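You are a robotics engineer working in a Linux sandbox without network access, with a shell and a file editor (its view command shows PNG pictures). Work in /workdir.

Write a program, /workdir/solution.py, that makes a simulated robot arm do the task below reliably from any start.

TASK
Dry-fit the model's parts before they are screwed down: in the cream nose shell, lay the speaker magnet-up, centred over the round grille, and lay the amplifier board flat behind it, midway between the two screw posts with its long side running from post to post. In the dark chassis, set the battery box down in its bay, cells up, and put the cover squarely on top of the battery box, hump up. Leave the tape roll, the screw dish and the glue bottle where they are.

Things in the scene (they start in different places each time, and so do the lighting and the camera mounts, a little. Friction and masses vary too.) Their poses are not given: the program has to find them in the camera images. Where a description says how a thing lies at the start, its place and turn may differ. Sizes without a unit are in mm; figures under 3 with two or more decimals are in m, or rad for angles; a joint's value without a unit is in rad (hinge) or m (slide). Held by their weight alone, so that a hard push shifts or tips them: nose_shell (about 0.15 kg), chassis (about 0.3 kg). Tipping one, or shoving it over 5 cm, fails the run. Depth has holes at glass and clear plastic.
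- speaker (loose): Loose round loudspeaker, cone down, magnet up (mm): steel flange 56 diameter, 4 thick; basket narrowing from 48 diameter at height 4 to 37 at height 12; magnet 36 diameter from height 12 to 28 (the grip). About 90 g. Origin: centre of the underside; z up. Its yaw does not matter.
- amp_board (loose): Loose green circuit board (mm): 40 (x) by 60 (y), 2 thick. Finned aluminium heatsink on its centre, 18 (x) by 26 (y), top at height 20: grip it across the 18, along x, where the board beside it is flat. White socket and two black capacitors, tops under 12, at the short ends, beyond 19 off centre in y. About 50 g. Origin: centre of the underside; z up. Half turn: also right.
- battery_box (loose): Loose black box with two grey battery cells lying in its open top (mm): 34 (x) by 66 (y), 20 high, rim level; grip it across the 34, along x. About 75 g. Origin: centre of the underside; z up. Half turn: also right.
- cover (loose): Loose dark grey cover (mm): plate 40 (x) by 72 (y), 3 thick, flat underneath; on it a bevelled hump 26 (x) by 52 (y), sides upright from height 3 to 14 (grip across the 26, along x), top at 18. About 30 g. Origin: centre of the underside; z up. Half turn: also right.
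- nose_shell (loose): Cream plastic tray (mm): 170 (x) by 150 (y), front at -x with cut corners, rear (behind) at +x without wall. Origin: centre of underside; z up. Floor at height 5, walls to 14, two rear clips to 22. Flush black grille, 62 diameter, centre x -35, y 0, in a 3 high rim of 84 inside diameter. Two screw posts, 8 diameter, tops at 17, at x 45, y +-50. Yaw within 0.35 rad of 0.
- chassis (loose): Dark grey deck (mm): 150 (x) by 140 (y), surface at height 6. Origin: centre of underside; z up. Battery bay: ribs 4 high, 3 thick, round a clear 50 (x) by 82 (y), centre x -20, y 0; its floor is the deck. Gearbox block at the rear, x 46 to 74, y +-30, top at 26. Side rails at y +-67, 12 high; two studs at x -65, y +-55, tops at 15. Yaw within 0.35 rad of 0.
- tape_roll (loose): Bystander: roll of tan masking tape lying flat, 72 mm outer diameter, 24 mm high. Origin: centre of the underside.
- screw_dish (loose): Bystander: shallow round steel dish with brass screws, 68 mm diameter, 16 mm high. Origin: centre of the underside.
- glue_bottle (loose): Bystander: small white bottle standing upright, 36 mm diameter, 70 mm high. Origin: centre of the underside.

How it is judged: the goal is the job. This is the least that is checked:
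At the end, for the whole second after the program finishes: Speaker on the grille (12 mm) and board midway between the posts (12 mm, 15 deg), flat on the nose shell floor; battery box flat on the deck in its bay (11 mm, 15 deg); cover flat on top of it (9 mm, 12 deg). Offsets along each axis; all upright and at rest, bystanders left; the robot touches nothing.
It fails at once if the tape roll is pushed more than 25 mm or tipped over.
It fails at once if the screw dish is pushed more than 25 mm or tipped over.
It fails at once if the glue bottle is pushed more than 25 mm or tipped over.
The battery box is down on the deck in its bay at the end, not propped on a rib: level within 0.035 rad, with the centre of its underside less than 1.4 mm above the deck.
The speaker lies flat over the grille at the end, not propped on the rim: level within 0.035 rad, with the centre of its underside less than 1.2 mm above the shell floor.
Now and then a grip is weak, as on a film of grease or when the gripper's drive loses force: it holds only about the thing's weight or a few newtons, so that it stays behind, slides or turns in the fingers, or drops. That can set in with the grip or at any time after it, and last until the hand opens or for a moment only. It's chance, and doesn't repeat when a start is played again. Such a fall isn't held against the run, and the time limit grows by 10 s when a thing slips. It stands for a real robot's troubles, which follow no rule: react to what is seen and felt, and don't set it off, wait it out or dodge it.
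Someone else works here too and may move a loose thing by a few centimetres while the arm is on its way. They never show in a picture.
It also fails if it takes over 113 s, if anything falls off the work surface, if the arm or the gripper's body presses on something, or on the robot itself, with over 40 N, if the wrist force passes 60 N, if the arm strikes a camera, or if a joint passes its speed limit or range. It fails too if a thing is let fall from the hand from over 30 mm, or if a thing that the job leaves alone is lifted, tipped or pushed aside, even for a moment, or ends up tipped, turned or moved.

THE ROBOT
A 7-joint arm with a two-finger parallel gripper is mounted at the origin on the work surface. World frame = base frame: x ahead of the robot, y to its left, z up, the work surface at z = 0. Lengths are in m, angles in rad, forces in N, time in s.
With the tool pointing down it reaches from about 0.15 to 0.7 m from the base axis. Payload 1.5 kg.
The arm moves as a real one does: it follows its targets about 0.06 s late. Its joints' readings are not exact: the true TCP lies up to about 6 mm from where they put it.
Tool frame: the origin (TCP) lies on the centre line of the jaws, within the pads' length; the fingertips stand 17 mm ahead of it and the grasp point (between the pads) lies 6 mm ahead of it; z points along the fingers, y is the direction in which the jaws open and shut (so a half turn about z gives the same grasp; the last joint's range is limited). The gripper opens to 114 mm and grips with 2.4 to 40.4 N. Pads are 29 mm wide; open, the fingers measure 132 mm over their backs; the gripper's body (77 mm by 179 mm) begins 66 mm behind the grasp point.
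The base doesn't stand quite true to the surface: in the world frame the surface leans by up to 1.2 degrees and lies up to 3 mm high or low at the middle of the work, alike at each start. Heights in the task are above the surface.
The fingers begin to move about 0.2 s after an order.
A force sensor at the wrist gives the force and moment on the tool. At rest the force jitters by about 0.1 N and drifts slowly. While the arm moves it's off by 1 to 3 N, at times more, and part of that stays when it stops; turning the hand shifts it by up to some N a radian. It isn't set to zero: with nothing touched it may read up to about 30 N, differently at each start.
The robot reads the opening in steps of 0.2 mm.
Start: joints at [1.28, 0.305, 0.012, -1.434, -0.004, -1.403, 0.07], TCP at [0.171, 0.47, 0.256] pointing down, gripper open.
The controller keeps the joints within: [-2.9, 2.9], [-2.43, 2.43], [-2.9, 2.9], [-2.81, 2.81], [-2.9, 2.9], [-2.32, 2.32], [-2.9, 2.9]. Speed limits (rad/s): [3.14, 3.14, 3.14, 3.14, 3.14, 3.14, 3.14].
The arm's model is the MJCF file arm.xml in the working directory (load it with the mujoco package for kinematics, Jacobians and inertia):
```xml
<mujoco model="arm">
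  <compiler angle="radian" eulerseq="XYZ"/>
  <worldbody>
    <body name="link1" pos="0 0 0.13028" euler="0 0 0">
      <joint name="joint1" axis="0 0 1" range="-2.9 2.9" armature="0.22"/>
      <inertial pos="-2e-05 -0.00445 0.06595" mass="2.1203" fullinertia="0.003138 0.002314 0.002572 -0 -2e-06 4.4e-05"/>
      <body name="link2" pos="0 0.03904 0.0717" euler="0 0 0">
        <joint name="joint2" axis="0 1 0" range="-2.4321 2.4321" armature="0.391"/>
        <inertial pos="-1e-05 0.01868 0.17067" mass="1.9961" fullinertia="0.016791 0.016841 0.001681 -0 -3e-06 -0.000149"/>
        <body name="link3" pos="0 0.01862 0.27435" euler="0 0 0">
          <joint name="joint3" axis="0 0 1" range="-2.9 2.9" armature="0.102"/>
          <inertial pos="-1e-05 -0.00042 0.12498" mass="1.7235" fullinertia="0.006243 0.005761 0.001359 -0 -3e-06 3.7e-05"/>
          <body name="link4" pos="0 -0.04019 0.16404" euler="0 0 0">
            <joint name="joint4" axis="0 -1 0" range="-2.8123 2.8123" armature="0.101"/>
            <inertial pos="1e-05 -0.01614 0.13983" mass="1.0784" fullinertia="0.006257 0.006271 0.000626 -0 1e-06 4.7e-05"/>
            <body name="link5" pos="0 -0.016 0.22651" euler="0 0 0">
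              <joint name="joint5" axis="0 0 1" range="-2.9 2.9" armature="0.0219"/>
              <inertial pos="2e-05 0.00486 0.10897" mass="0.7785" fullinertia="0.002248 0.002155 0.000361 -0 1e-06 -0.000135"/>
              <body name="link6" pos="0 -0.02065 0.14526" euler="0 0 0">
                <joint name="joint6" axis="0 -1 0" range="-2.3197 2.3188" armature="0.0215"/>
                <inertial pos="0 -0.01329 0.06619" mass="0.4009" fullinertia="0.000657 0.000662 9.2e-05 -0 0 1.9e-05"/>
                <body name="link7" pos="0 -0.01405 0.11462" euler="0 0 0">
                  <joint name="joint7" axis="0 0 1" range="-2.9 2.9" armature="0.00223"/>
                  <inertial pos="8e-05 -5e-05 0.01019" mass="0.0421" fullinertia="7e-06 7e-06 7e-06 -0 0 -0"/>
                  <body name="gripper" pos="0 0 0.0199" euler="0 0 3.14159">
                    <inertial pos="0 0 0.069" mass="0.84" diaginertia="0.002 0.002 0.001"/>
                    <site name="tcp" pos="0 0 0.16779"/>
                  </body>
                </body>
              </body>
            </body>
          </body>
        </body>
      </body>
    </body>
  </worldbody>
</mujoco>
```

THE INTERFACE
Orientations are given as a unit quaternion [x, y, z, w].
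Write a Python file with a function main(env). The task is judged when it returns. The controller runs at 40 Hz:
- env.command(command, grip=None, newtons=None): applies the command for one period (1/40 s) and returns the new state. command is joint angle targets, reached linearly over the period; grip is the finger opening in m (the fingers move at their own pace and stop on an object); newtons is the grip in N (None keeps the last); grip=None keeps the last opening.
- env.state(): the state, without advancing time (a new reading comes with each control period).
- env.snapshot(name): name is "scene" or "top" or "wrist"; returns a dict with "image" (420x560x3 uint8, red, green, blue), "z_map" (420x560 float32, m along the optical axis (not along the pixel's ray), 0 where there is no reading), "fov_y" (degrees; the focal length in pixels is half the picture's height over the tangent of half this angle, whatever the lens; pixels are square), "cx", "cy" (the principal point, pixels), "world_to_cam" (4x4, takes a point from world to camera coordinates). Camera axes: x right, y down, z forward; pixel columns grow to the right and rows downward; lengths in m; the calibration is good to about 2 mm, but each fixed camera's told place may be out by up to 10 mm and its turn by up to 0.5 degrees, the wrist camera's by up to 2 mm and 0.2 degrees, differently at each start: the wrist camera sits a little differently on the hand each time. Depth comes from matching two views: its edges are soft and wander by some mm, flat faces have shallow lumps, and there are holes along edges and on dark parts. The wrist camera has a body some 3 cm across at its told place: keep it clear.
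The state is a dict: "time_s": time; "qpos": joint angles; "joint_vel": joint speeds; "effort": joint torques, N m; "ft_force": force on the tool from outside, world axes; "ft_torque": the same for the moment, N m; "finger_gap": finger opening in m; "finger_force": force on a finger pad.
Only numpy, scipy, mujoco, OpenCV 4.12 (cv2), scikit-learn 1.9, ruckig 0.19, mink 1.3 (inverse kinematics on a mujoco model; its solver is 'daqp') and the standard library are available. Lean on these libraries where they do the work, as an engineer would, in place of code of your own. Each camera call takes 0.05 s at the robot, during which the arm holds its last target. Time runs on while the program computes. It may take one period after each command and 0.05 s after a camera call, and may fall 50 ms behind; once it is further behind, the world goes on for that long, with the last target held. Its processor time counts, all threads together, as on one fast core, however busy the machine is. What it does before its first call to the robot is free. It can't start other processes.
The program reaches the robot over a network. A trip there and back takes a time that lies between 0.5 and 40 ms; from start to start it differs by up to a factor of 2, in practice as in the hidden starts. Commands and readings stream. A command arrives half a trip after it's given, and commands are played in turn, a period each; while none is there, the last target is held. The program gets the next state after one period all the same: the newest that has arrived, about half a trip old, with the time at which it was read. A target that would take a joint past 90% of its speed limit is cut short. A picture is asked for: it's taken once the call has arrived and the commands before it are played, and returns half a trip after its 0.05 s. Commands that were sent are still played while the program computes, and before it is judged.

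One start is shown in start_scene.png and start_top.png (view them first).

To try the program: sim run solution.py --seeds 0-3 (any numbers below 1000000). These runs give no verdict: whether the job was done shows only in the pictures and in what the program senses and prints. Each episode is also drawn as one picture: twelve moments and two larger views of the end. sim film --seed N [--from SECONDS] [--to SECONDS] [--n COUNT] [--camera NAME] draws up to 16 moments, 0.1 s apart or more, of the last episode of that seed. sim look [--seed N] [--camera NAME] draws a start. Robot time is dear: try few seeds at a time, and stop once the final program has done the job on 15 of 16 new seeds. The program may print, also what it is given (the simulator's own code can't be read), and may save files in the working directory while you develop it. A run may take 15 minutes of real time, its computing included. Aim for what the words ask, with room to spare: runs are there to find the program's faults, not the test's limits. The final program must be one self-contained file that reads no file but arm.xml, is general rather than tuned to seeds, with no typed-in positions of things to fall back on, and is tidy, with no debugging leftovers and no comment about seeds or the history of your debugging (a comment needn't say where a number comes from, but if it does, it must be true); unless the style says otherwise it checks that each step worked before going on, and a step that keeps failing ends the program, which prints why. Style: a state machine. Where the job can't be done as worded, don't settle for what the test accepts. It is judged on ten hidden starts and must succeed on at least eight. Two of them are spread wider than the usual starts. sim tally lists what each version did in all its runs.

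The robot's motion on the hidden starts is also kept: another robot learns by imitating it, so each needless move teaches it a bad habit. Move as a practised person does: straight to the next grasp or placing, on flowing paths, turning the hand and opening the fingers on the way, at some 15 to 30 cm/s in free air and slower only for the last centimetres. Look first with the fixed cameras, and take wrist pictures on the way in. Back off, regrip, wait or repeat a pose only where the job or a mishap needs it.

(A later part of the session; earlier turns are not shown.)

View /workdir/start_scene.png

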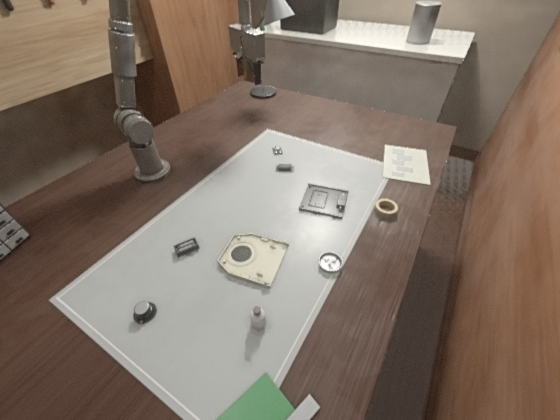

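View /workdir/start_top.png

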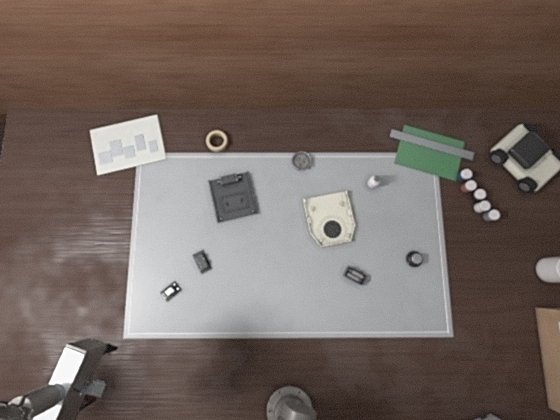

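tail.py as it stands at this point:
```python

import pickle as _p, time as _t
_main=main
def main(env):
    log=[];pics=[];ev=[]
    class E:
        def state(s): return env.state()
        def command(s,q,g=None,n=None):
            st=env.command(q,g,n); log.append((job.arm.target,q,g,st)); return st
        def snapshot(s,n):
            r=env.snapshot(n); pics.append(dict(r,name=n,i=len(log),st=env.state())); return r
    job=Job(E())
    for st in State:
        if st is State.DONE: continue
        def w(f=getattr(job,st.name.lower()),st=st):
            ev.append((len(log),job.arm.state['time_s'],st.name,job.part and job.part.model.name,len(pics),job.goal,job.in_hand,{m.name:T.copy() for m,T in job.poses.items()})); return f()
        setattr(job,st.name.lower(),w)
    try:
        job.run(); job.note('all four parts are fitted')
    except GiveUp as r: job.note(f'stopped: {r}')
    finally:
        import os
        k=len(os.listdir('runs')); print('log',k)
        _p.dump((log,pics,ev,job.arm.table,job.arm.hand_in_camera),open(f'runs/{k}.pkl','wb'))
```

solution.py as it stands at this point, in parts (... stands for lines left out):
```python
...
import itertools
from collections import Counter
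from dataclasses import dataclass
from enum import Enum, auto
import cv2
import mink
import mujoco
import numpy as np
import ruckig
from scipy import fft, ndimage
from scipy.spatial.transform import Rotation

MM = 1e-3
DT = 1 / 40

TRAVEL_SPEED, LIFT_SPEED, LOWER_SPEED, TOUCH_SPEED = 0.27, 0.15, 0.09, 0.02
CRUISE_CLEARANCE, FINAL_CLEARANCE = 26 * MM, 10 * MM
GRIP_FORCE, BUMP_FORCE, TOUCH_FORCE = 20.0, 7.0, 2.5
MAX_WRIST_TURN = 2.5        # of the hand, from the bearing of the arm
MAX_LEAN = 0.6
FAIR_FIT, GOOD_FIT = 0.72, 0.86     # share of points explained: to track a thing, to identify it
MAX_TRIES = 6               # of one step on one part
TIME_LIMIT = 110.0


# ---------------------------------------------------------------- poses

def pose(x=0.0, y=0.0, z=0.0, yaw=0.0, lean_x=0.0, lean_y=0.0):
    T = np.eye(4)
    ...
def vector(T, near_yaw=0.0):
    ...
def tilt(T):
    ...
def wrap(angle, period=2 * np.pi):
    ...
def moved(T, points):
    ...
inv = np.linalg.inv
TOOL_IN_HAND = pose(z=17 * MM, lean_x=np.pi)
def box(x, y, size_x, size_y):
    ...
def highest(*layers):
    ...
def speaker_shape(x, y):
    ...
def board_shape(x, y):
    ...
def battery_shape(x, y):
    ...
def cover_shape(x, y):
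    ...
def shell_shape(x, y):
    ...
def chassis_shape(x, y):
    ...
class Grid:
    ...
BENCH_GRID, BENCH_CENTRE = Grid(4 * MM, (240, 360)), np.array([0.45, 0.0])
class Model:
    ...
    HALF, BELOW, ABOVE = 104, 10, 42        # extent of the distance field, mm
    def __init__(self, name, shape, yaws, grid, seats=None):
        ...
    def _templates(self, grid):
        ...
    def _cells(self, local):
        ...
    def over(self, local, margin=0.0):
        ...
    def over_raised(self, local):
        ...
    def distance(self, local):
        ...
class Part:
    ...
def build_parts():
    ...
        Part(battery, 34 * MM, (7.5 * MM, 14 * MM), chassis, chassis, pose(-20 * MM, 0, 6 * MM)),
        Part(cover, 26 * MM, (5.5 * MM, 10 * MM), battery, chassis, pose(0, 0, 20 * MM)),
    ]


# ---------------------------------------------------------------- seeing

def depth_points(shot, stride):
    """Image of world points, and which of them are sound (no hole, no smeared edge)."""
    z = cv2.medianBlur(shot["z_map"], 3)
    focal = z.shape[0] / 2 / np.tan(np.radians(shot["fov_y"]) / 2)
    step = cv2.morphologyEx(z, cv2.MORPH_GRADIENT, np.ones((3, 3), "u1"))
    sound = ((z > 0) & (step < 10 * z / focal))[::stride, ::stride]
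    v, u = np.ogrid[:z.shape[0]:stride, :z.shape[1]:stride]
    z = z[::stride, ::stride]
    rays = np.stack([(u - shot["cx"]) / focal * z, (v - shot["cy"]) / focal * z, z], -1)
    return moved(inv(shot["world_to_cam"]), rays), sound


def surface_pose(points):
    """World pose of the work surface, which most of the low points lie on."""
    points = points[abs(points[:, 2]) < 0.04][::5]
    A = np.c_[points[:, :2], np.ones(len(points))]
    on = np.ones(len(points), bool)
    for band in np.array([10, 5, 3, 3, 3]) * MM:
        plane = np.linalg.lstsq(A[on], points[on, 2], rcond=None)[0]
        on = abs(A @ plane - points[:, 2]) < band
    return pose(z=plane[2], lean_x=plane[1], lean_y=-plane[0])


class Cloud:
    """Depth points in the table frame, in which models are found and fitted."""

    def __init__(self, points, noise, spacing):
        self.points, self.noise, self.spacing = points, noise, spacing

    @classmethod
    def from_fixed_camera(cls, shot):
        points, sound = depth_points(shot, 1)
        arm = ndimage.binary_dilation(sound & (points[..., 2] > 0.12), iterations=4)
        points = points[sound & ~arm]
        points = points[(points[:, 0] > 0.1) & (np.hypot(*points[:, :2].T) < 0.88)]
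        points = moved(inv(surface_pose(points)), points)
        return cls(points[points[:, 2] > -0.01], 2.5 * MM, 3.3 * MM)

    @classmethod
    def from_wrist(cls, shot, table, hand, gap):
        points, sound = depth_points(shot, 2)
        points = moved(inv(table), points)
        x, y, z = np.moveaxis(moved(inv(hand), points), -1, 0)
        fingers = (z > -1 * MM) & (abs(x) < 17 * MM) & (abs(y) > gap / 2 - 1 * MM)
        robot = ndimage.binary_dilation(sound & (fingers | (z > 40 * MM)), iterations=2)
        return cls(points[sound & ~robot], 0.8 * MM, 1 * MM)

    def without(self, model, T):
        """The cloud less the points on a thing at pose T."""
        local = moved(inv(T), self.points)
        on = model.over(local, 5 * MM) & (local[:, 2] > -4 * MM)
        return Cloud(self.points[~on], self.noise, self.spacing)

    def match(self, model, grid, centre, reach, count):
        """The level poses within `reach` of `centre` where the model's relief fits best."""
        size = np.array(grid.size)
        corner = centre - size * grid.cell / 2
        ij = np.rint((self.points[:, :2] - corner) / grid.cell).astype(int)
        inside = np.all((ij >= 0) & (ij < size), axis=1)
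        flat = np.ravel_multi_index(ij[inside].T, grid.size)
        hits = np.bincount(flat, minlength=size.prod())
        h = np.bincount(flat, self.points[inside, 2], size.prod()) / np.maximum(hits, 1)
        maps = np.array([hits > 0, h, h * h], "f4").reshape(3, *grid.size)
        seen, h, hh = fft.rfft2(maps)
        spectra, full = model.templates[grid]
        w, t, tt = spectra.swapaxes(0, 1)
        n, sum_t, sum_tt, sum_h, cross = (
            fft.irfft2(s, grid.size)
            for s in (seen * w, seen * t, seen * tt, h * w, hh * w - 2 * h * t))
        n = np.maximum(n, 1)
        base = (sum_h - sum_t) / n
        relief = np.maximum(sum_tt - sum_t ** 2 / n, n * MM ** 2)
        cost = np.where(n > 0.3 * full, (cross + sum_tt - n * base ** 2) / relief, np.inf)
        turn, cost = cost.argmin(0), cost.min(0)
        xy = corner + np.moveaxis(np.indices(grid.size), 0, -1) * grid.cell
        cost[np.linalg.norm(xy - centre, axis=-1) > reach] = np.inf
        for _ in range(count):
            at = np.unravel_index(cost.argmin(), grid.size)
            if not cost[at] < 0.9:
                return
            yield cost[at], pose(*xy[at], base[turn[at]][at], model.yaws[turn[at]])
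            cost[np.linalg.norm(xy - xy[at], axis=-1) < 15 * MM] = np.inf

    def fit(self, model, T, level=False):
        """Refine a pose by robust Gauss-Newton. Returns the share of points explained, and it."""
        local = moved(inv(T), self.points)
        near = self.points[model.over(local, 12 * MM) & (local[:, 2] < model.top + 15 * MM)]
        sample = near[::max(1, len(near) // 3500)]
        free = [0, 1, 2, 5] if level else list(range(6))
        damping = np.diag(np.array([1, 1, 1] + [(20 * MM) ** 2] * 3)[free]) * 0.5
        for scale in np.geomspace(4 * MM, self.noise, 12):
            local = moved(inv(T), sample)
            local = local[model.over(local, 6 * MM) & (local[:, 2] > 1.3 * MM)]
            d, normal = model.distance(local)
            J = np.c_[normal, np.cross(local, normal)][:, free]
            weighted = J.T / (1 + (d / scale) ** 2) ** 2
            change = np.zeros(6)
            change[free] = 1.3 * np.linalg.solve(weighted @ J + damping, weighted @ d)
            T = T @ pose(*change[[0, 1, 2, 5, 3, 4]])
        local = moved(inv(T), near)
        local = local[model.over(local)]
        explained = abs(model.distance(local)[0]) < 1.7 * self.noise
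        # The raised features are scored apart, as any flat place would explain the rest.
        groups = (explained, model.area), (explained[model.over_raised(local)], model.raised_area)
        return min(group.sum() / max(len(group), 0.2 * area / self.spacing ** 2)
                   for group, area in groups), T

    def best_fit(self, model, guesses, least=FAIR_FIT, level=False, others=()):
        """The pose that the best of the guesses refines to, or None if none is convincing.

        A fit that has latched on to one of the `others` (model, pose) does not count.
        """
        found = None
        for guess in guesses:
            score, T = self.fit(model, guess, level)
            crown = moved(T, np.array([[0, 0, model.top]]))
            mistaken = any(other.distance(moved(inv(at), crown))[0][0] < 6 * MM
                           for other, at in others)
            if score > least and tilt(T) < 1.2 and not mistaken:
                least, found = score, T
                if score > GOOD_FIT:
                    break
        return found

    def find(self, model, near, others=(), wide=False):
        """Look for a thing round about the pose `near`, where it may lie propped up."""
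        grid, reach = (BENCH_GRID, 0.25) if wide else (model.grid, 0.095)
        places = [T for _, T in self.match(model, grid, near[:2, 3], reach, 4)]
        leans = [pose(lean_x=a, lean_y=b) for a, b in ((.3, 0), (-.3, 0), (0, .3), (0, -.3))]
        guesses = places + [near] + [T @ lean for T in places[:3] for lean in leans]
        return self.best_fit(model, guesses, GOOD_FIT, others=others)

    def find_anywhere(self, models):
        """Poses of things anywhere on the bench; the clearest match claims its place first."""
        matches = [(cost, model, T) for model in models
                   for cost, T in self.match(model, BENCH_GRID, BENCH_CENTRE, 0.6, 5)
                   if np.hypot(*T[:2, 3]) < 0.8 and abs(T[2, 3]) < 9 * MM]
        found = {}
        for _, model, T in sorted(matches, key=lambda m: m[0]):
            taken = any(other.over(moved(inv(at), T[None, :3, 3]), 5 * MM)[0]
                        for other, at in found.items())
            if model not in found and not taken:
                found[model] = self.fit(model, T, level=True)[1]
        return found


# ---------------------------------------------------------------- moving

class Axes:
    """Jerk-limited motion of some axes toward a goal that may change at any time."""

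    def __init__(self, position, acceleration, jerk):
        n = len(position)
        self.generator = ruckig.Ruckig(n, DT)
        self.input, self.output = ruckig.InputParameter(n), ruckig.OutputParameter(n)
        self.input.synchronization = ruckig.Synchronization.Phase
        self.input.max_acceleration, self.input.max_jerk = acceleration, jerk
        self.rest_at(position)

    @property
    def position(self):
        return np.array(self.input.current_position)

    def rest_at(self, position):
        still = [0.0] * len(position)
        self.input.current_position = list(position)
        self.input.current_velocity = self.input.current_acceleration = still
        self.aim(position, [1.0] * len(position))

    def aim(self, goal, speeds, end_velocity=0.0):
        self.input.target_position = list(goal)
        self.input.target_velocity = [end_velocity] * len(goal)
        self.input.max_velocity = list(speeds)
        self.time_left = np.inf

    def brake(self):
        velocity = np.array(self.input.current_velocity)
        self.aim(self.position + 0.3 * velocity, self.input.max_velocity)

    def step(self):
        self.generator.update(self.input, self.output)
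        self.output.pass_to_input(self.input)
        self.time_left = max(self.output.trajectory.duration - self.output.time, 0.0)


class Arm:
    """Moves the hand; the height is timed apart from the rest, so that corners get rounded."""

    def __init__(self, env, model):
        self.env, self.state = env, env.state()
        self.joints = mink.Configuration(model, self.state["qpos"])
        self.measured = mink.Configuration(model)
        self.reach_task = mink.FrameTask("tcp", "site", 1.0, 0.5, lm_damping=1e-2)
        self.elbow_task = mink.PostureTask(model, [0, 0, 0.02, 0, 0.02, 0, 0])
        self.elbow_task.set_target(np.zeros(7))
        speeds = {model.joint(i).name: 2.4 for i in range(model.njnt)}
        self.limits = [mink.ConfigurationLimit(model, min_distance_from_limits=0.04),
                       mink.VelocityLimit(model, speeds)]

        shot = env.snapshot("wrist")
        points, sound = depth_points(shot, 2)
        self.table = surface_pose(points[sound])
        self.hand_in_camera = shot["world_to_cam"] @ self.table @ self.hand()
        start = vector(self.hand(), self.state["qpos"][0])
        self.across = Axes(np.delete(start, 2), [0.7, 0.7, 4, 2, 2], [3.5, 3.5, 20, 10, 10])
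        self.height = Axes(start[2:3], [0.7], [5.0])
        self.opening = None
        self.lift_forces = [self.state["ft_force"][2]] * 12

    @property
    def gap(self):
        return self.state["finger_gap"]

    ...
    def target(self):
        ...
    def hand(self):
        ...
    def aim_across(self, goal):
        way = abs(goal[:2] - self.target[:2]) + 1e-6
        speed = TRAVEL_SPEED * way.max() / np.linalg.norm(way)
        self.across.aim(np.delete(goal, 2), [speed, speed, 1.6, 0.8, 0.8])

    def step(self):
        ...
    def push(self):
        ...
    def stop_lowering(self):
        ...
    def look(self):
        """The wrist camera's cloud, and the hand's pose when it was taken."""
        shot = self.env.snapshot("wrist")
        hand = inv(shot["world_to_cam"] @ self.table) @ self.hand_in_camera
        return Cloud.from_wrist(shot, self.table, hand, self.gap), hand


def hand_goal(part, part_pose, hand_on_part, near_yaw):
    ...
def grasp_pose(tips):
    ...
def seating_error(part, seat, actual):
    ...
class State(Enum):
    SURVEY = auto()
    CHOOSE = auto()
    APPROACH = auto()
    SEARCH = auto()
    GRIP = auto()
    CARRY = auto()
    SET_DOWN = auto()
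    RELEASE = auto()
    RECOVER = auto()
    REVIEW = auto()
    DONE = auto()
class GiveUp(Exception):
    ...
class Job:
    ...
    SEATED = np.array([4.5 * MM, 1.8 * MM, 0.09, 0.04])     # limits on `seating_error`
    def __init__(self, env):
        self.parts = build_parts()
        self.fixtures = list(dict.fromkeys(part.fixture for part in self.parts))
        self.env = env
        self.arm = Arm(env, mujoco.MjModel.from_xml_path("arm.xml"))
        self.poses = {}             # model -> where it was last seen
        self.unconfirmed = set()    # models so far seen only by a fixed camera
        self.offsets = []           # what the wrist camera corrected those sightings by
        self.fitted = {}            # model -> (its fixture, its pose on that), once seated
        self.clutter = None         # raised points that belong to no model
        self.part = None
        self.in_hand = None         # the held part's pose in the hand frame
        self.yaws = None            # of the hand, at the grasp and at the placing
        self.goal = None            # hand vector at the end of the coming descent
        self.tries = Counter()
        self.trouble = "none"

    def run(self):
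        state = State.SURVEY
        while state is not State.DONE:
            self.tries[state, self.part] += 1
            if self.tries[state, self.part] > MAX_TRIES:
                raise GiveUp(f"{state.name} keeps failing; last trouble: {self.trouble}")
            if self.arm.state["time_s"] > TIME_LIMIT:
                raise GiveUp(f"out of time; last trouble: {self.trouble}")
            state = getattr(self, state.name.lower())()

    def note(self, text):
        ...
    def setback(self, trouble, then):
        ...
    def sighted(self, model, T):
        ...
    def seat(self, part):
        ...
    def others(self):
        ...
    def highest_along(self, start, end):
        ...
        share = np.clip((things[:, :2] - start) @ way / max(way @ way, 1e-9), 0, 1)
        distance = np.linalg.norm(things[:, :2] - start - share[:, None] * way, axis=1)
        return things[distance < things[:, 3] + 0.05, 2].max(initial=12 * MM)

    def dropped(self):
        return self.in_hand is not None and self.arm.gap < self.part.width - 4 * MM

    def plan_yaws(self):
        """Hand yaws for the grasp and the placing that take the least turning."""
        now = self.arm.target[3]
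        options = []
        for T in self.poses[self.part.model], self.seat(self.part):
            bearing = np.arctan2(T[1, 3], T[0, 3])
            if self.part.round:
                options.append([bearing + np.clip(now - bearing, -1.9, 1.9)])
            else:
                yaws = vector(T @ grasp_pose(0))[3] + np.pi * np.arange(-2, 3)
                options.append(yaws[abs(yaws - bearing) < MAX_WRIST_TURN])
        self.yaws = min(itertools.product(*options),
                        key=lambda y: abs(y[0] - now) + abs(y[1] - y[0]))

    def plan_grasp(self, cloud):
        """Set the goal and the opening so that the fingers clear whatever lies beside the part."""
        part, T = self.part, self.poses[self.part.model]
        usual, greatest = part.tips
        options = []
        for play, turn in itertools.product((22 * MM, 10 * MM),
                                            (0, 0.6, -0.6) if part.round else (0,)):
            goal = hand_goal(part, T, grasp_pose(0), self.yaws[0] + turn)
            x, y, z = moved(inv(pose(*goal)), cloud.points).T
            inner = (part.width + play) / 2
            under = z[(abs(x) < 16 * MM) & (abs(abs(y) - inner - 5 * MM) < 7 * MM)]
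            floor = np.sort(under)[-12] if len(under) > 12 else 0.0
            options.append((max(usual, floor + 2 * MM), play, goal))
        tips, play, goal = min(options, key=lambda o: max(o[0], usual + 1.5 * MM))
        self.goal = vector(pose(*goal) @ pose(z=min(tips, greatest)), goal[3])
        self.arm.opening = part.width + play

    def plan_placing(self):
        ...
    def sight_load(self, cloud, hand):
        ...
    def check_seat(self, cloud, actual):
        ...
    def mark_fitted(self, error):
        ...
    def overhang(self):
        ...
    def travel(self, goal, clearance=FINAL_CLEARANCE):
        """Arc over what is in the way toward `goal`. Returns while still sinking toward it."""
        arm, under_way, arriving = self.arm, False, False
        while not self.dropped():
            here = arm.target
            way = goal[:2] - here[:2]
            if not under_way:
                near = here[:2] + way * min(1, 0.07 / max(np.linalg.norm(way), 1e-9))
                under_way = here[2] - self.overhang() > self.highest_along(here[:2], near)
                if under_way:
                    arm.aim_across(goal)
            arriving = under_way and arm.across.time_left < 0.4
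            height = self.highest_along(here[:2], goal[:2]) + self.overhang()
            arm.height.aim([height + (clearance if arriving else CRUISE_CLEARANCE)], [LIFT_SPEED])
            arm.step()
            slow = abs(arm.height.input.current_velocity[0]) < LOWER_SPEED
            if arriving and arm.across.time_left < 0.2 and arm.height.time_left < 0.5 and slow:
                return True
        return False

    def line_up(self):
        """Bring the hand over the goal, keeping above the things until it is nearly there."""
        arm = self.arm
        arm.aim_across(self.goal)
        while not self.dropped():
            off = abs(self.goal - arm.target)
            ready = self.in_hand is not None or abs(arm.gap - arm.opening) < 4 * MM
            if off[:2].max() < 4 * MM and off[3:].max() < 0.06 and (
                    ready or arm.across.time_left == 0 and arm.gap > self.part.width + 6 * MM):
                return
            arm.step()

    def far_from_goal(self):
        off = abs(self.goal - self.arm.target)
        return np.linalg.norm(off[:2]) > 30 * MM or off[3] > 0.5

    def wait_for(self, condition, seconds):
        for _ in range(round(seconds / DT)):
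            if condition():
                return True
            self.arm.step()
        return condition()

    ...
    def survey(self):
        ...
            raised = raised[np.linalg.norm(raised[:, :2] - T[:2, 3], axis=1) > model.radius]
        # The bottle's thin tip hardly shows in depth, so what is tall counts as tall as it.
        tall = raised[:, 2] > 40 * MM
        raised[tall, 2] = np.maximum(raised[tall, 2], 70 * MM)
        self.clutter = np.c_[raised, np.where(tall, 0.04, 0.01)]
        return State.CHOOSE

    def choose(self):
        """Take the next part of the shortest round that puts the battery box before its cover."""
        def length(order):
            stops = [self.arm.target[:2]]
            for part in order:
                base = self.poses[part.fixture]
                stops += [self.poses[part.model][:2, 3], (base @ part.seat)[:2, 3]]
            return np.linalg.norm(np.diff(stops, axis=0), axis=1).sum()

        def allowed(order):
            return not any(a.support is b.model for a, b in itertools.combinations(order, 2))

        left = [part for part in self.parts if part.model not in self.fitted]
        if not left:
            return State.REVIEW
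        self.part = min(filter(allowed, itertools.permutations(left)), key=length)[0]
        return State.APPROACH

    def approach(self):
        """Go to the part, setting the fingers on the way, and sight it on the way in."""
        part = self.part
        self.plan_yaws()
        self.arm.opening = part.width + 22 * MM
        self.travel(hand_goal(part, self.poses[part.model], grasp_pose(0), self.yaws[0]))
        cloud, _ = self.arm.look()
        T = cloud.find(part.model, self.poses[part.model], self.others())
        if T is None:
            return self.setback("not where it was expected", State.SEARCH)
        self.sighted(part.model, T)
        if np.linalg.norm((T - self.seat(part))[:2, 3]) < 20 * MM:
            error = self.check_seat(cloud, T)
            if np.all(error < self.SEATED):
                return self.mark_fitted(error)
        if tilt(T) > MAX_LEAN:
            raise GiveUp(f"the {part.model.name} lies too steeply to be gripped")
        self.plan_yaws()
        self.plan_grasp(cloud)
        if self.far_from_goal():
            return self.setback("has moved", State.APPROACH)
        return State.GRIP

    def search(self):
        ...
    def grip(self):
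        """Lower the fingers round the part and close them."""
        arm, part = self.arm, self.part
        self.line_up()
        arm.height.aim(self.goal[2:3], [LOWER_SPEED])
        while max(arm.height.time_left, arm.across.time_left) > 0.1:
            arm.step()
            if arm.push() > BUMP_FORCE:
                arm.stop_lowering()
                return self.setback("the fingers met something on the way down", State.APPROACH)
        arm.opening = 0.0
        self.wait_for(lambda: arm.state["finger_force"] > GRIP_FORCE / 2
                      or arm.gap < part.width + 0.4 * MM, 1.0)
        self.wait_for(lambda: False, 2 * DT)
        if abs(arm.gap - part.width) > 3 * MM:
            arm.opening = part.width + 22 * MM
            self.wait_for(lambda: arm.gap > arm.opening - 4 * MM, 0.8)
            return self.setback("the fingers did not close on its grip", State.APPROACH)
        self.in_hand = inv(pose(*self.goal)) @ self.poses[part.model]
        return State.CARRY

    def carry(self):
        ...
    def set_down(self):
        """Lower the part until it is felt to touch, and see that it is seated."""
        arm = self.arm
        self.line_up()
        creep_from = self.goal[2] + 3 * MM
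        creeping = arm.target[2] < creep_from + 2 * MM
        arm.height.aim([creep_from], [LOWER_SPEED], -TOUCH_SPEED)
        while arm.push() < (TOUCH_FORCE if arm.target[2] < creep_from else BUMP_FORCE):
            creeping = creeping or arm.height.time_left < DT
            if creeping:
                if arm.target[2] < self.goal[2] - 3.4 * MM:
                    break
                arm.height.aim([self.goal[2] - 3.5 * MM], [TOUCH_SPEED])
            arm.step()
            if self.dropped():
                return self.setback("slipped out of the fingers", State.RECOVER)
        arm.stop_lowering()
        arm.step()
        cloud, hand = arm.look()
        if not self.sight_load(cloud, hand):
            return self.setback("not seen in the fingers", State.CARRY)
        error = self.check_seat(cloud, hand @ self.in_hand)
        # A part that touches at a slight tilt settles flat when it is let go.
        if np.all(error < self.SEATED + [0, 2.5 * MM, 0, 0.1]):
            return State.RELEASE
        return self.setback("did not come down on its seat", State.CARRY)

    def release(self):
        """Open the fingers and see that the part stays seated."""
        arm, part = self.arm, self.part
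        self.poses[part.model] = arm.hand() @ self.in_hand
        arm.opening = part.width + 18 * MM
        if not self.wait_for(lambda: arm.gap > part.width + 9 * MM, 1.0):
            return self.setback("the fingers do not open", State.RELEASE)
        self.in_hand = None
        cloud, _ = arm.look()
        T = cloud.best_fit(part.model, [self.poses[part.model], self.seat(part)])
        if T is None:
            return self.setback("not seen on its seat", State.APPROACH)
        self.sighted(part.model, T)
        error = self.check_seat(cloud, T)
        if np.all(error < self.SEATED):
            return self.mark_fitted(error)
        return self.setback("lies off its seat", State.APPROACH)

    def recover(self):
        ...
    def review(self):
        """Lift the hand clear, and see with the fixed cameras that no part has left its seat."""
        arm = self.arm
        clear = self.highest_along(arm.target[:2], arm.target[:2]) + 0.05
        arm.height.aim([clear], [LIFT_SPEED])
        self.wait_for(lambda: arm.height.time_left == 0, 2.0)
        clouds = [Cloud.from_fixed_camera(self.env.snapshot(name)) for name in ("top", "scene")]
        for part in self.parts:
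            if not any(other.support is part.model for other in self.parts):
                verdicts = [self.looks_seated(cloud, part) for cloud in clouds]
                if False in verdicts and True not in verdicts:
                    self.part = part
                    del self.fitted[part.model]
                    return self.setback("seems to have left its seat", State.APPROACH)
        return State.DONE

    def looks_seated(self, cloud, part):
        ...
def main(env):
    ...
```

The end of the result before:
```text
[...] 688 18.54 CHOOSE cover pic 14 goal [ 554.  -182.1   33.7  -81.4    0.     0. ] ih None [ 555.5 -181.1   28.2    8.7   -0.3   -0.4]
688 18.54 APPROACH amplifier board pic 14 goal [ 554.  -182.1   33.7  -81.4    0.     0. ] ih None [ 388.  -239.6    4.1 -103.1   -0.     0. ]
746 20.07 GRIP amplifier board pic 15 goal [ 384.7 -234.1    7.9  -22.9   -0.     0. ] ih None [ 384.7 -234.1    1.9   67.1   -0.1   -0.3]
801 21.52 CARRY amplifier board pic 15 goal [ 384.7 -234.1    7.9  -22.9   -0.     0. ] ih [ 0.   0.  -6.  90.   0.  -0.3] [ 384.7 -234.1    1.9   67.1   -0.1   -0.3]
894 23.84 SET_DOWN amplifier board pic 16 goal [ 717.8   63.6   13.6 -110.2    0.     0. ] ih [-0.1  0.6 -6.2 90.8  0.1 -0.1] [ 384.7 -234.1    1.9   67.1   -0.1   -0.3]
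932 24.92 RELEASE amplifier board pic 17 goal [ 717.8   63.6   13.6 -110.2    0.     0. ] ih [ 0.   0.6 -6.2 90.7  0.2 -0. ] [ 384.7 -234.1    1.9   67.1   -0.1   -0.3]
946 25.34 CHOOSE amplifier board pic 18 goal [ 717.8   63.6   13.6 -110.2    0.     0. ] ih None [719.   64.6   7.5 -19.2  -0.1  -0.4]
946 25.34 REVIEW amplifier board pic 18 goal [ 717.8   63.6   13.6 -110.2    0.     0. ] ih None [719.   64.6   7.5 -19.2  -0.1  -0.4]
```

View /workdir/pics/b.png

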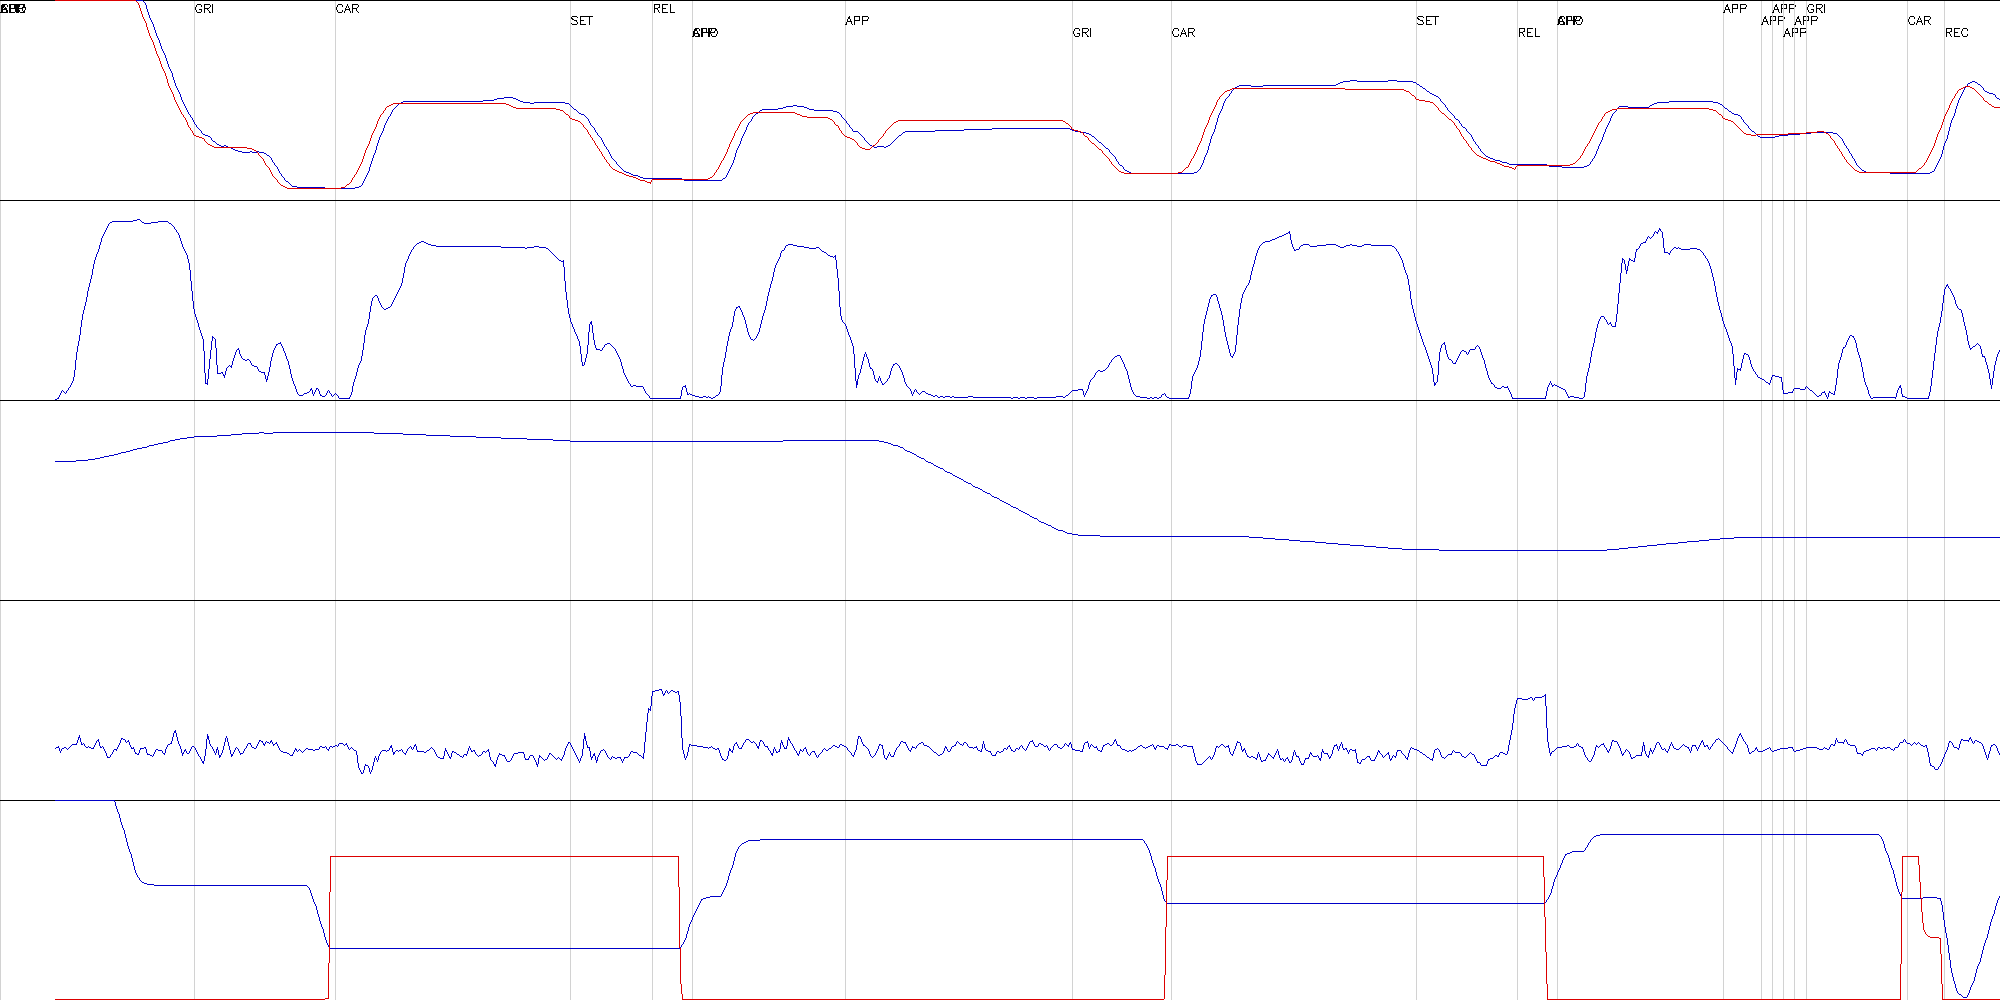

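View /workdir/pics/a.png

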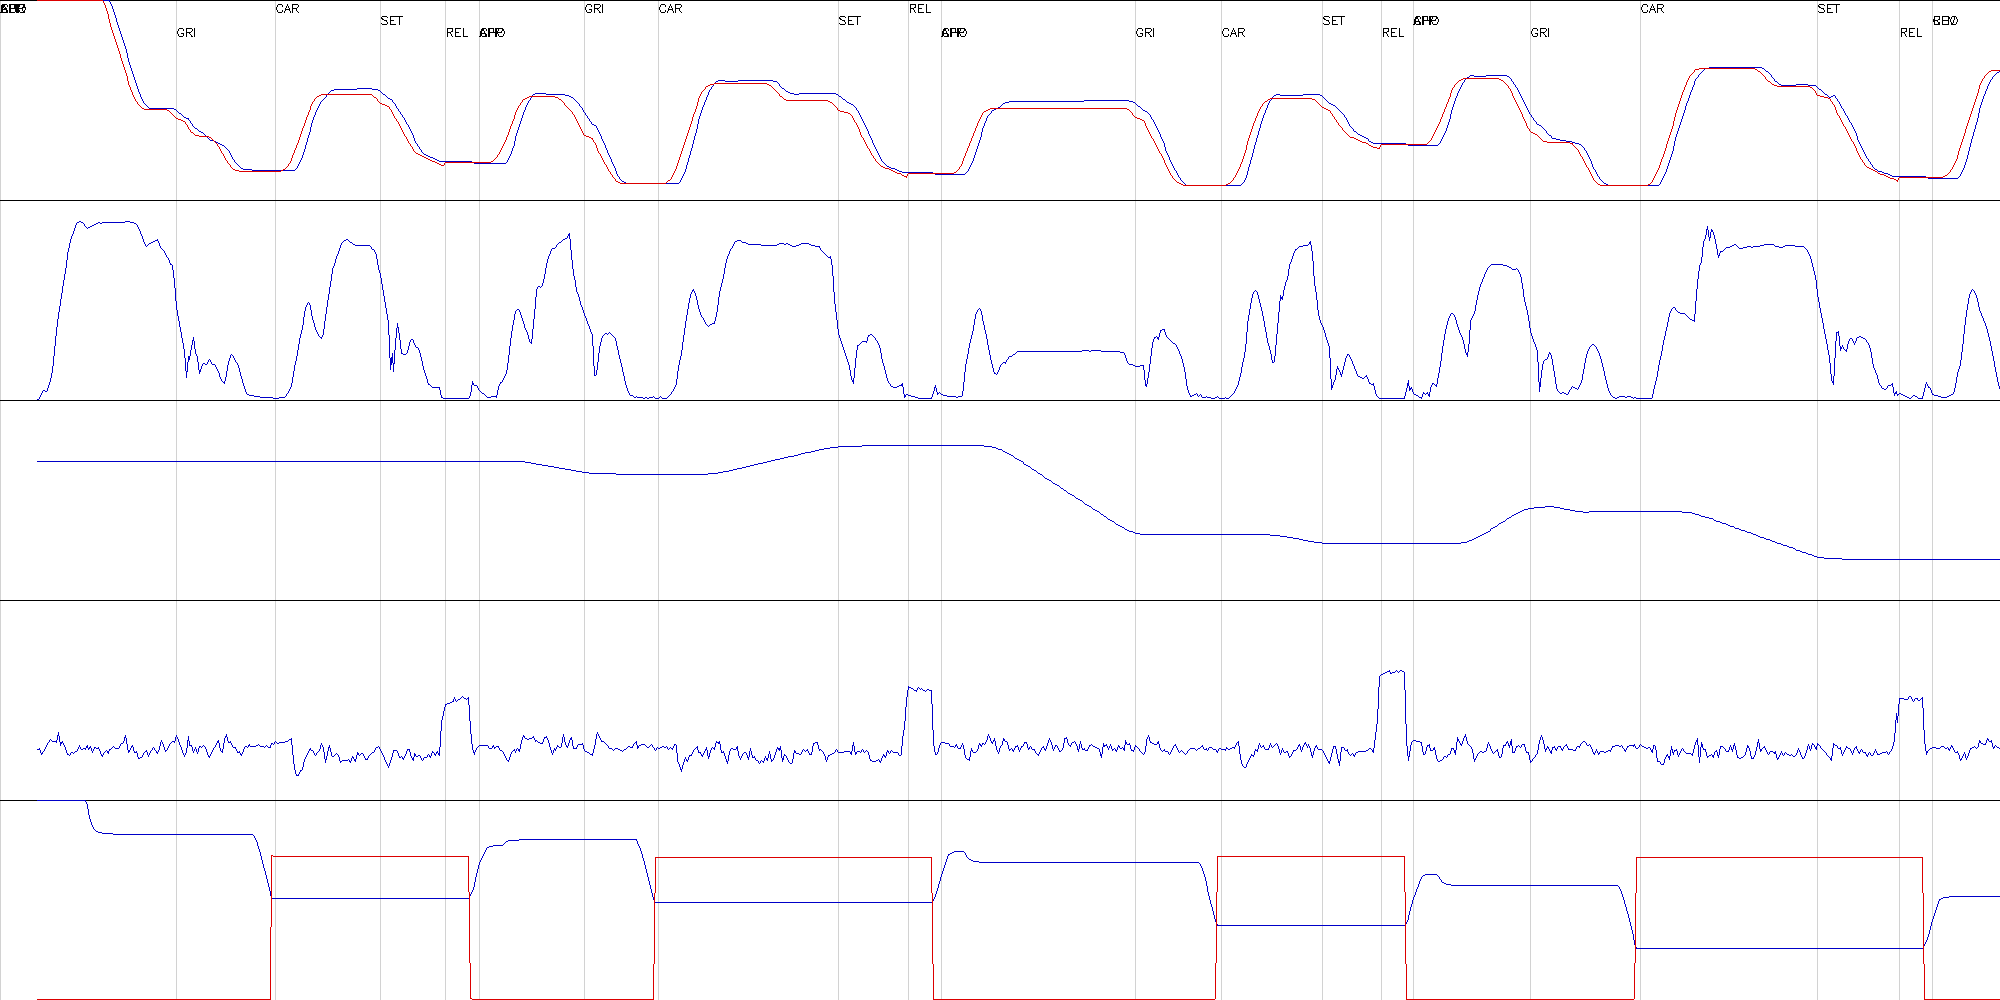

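```bash
cd /workdir; python - <<'E'
s=open('solution.py').read()
def rep(a,b,n=1):
    global s
    assert s.count(a)==n,(a,s.count(a)); s=s.replace(a,b)
def between(a,b,new):
    global s
    i=s.index(a);j=s.index(b,i);s=s[:i]+new+s[j:]
rep('''def depth_points(shot, stride):
    """Image of world points, and which of them are sound (no hole, no smeared edge)."""''','''def depth_points(shot, stride, camera):
    """Image of points for a camera pose, and which are sound (no hole, no smeared edge)."""''')
rep('return moved(inv(shot["world_to_cam"]), rays), sound','return moved(camera, rays), sound')
rep('depth_points(shot, 1)','depth_points(shot, 1, inv(shot["world_to_cam"]))')
between("    def from_wrist(","    def without",'''    def from_wrist(cls, shot, camera_in_hand, hand, gap):
        points, sound = depth_points(shot, 2, camera_in_hand)
        x, y, z = np.moveaxis(points, -1, 0)
        fingers = (z > -2 * MM) & (abs(x) < 19 * MM) & (abs(y) > gap / 2 - 1.5 * MM)
        robot = ndimage.binary_dilation(sound & (fingers | (z > 40 * MM)), iterations=2)
        return cls(moved(hand, points[sound & ~robot]), 0.8 * MM, 1 * MM)

''')
between('''        shot = env.snapshot("wrist")
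        points, sound''',"        start = vector",'''        self._calibrate(env.snapshot("wrist"))
''')
rep('''    @property
    def gap(self):''','''    def _calibrate(self, shot):
        """From a picture at rest: the table frame, and the camera's place relative to the jaws."""
        camera = inv(shot["world_to_cam"])
        points, sound = depth_points(shot, 2, camera)
        self.table = surface_pose(points[sound])
        world_to_hand = inv(self.table @ self.hand())
        self.told_mount = world_to_hand @ camera
        x, y, z = moved(world_to_hand, points[sound]).T
        pads = (abs(x) < 10 * MM) & (abs(z - 20 * MM) < 15 * MM)
        faces = [y[pads & (abs(y - side * self.gap / 2) < 5 * MM)] for side in (-1, 1)]
        aside = np.mean([np.median(face) for face in faces]) if min(map(len, faces)) > 20 else 0
        self.mount = pose(y=-aside) @ self.told_mount

    @property
    def gap(self):''')
rep('''@ self.hand_in_camera
        return Cloud.from_wrist(shot, self.table, hand, self.gap), hand''','''@ inv(self.told_mount)
        return Cloud.from_wrist(shot, self.mount, hand, self.gap), hand''')
rep("[speed, speed, 1.6, 0.8, 0.8]","[speed, speed, TURN_SPEED, 0.8, 0.8]")
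rep("CRUISE_CLEARANCE, FINAL","TURN_SPEED = 1.7\nCRUISE_CLEARANCE, FINAL")
rep("MAX_WRIST_TURN = 2.5        # of the hand, from the bearing of the arm\n","WRIST_PLANNED, WRIST_LIMIT = 2.5, 2.8   # turn of the last joint: as planned ahead, and at most\nFINGER_PLAY = 22 * MM       # how much wider than a part the fingers open\n")
s=s.replace("part.width + 22 * MM","part.width + FINGER_PLAY").replace("(22 * MM, 10 * MM)","(FINGER_PLAY, 10 * MM)")
rep("part.width + 18 * MM","part.width + FINGER_PLAY")
between("    def plan_yaws(","    def plan_grasp",'''    def plan_round(self, order):
        """The cost of fitting parts in this order, and the hand's best yaw at each stop."""
        here = self.arm.target
        place, routes = here[:2], [(0.0, [here[3]])]
        for part in order:
            for T in self.poses[part.model], self.poses[part.fixture] @ part.seat:
                # The hand's yaw with the last joint at zero; the links are offset 33 mm sideways.
                neutral = np.arctan2(T[1, 3], T[0, 3]) + 33 * MM / np.hypot(*T[:2, 3])
                if part.round:
                    yaws = here[3] + 0.4 * np.arange(-12, 13)
                else:
                    yaws = vector(T @ grasp_pose(0))[3] + np.pi * np.arange(-2, 3)
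                at_hand = np.linalg.norm(T[:2, 3] - here[:2]) < 0.06
                yaws = yaws[abs(yaws - neutral) < (WRIST_LIMIT if at_hand else WRIST_PLANNED)]
                moving = np.linalg.norm(T[:2, 3] - place) / TRAVEL_SPEED

                def leg(turn):
                    return max(moving, abs(turn) / TURN_SPEED) + 0.15 * abs(turn) + 0.01 * turn ** 2

                routes = [min((cost + leg(yaw - route[-1]), route + [yaw]) for cost, route in routes)
                          for yaw in yaws]
                place = T[:2, 3]
        cost, route = min(routes)
        return cost, route[1:]

    def plan_yaws(self):
        self.yaws = self.plan_round(self.order)[1][:2]

''')
between("    def choose(","    def approach",'''    def choose(self):
        """Take the next part of the quickest round that puts the battery box before its cover."""
        left = [part for part in self.parts if part.model not in self.fitted]
        if not left:
            return State.REVIEW
        orders = [order for order in itertools.permutations(left)
                  if not any(a.support is b.model for a, b in itertools.combinations(order, 2))]
        self.order = min(orders, key=lambda order: self.plan_round(order)[0])
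        return State.APPROACH

''')
rep("        self.part = None\n","        self.order = ()             # the parts still to be fitted, the current one first\n")
rep('''    def run(self):''','''    @property
    def part(self):
        return self.order[0] if self.order else None

    def run(self):''')
rep("self.part = part\n","self.order = (part,)\n")
between("        arm, under_way, arriving","    def line_up",'''        arm, under_way, cruise = self.arm, False, np.inf
        hop = FINAL_CLEARANCE + 0.2 * np.linalg.norm(goal[:2] - arm.target[:2])
        while not self.dropped():
            here, climb = arm.target, arm.height.velocity[0]
            way = goal[:2] - here[:2]
            if not under_way:
                near = here[:2] + way * min(1, 0.07 / max(np.linalg.norm(way), 1e-9))
                soon = here[2] + 0.15 * climb - self.overhang()
                under_way = soon > self.highest_along(here[:2], near)
                if under_way:
                    arm.aim_across(goal)
            arriving = under_way and arm.across.time_left < 0.45
            floor = self.highest_along(here[:2], goal[:2]) + self.overhang()
            if not cruise - 15 * MM < floor < cruise:
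                cruise = floor
            height = floor + clearance if arriving else cruise + min(hop, CRUISE_CLEARANCE)
            arm.height.aim([height], [LIFT_SPEED])
            arm.step()
            if (arriving and arm.across.time_left < 0.17 and arm.height.time_left < 0.5
                    and abs(climb) < LOWER_SPEED and abs(height - here[2]) < 20 * MM):
                return True
        return False

''')
between("    def brake(","    def step",'''    def brake(self):
        self.aim(self.position + 0.3 * self.velocity, self.input.max_velocity)

''')
rep('''    def rest_at(''','''    @property
    def velocity(self):
        return np.array(self.input.current_velocity)

    def rest_at(''')
between("    def line_up","    def wait_for",'''    def line_up(self):
        """Head for the goal, keeping above the things until the hand is nearly over it."""
        def lined_up():
            off = abs(self.goal - self.arm.target)
            return self.dropped() or off[:2].max() < 5 * MM and off[3:].max() < 0.1

        self.arm.aim_across(self.goal)
        self.wait_for(lined_up, 3.0)

    def far_from_goal(self):
        return np.linalg.norm((self.goal - self.arm.target)[:2]) > 35 * MM

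''')
between('''        self.line_up()
        arm.height.aim(self.goal[2:3]''',"        if abs(arm.gap - part.width) > 3",'''        self.line_up()
        self.wait_for(lambda: abs(arm.gap - arm.opening) < 4 * MM, 0.8)
        arm.height.aim(self.goal[2:3], [LOWER_SPEED])
        while (left := max(arm.height.time_left, arm.across.time_left)) > 0:
            if left < FINGER_DELAY:
                arm.opening = part.width - 10 * MM
            arm.step()
            if arm.push() > BUMP_FORCE:
                arm.stop_lowering()
                return self.setback("the fingers met something on the way down", State.APPROACH)
        arm.opening = part.width - 10 * MM
        self.wait_for(lambda: arm.state["finger_force"] > GRIP_FORCE / 2
                      or abs(arm.gap - part.width) < 1 * MM, 0.8)
        arm.step()
''')
rep("DT = 1 / 40\n","DT = 1 / 40\nFINGER_DELAY = 0.2\n")
rep("MAX_TRIES = 6 ","MAX_TRIES = 8 ")
open('solution.py','w').write(s)
E
sed -i 's/job.arm.hand_in_camera/(job.arm.told_mount,job.arm.mount)/' tail.py
sed -i "s/k=len(os.listdir('runs')); print('log',k)/k=int(abs(pics[0]['world_to_cam'][0,3])*1e7)%100000; print('log',k, 'aside',(job.arm.mount-job.arm.told_mount)[1,3])/" tail.py
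cat solution.py tail.py > dev.py; sim run dev.py --seeds 1-4
```

```text
seed 1: ran (29.06 s, 1.17 s of it while the program computed)
  peaks (forces smoothed over 0.04 s; joint_speed as a share of its limit): {'wrist_N': 4.64, 'joint_speed': 0.42}
  printed:
      7.2 s  amplifier board fitted: 0.8 mm aside, 0.1 mm in height, turned 0.8, tilted 0.1
     13.3 s  battery box fitted: 0.6 mm aside, 0.1 mm in height, turned 0.1, tilted 0.1
     20.0 s  speaker fitted: 0.5 mm aside, 0.5 mm in height, turned 0.0, tilted 0.6
     26.3 s  cover fitted: 0.7 mm aside, 0.2 mm in height, turned 0.2, tilted 0.2
     27.2 s  all four parts are fitted
    log 28453 aside -0.002592195574649906
seed 2: ran (27.36 s, 1.12 s of it while the program computed)
  peaks (forces smoothed over 0.04 s; joint_speed as a share of its limit): {'wrist_N': 8.35, 'joint_speed': 0.45}; upsets: ['speaker was moved 19 mm at 1.9 s']
  printed:
      6.8 s  battery box fitted: 0.4 mm aside, 0.1 mm in height, turned 0.2, tilted 0.1
     12.5 s  cover fitted: 0.8 mm aside, 0.3 mm in height, turned 0.3, tilted 0.3
     19.2 s  amplifier board fitted: 0.5 mm aside, 0.1 mm in height, turned 0.5, tilted 0.0
     24.6 s  speaker fitted: 1.2 mm aside, 0.5 mm in height, turned 0.0, tilted 0.4
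     25.6 s  all four parts are fitted
    log 28603 aside -0.0009954668836848792
seed 3: ran (29.29 s, 0.96 s of it while the program computed)
  peaks (forces smoothed over 0.04 s; joint_speed as a share of its limit): {'wrist_N': 8.68, 'joint_speed': 0.47}; upsets: ['speaker was moved 25 mm at 1.1 s']
  printed:
      6.3 s  speaker fitted: 0.9 mm aside, 0.5 mm in height, turned 0.0, tilted 0.5
      9.6 s  amplifier board: slipped out of the fingers
     14.7 s  amplifier board fitted: 0.1 mm aside, 0.2 mm in height, turned 1.0, tilted 0.1
     22.0 s  battery box fitted: 0.2 mm aside, 0.2 mm in height, turned 0.4, tilted 0.1
     26.6 s  cover fitted: 1.0 mm aside, 0.3 mm in height, turned 0.2, tilted 0.2
     27.5 s  all four parts are fitted
    log 28457 aside -0.0011811687128233037
seed 4: ran (28.96 s, 0.88 s of it while the program computed)
  peaks (forces smoothed over 0.04 s; joint_speed as a share of its limit): {'wrist_N': 8.74, 'joint_speed': 0.36}
  printed:
      7.2 s  battery box fitted: 0.7 mm aside, 0.1 mm in height, turned 0.2, tilted 0.2
     13.2 s  speaker fitted: 0.3 mm aside, 0.5 mm in height, turned 0.0, tilted 0.6
     18.8 s  cover fitted: 3.8 mm aside, 0.2 mm in height, turned 0.5, tilted 0.5
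     26.2 s  amplifier board fitted: 0.4 mm aside, 0.2 mm in height, turned 0.6, tilted 0.1
     27.1 s  all four parts are fitted
    log 28452 aside -0.0013146916821981866
seed 1 drawn, picture: /workdir/pics/film_14_1.png
seed 2 drawn, picture: /workdir/pics/film_14_2.png
seed 3 drawn, picture: /workdir/pics/film_14_3.png
seed 4 drawn, picture: /workdir/pics/film_14_4.png
4 run
```

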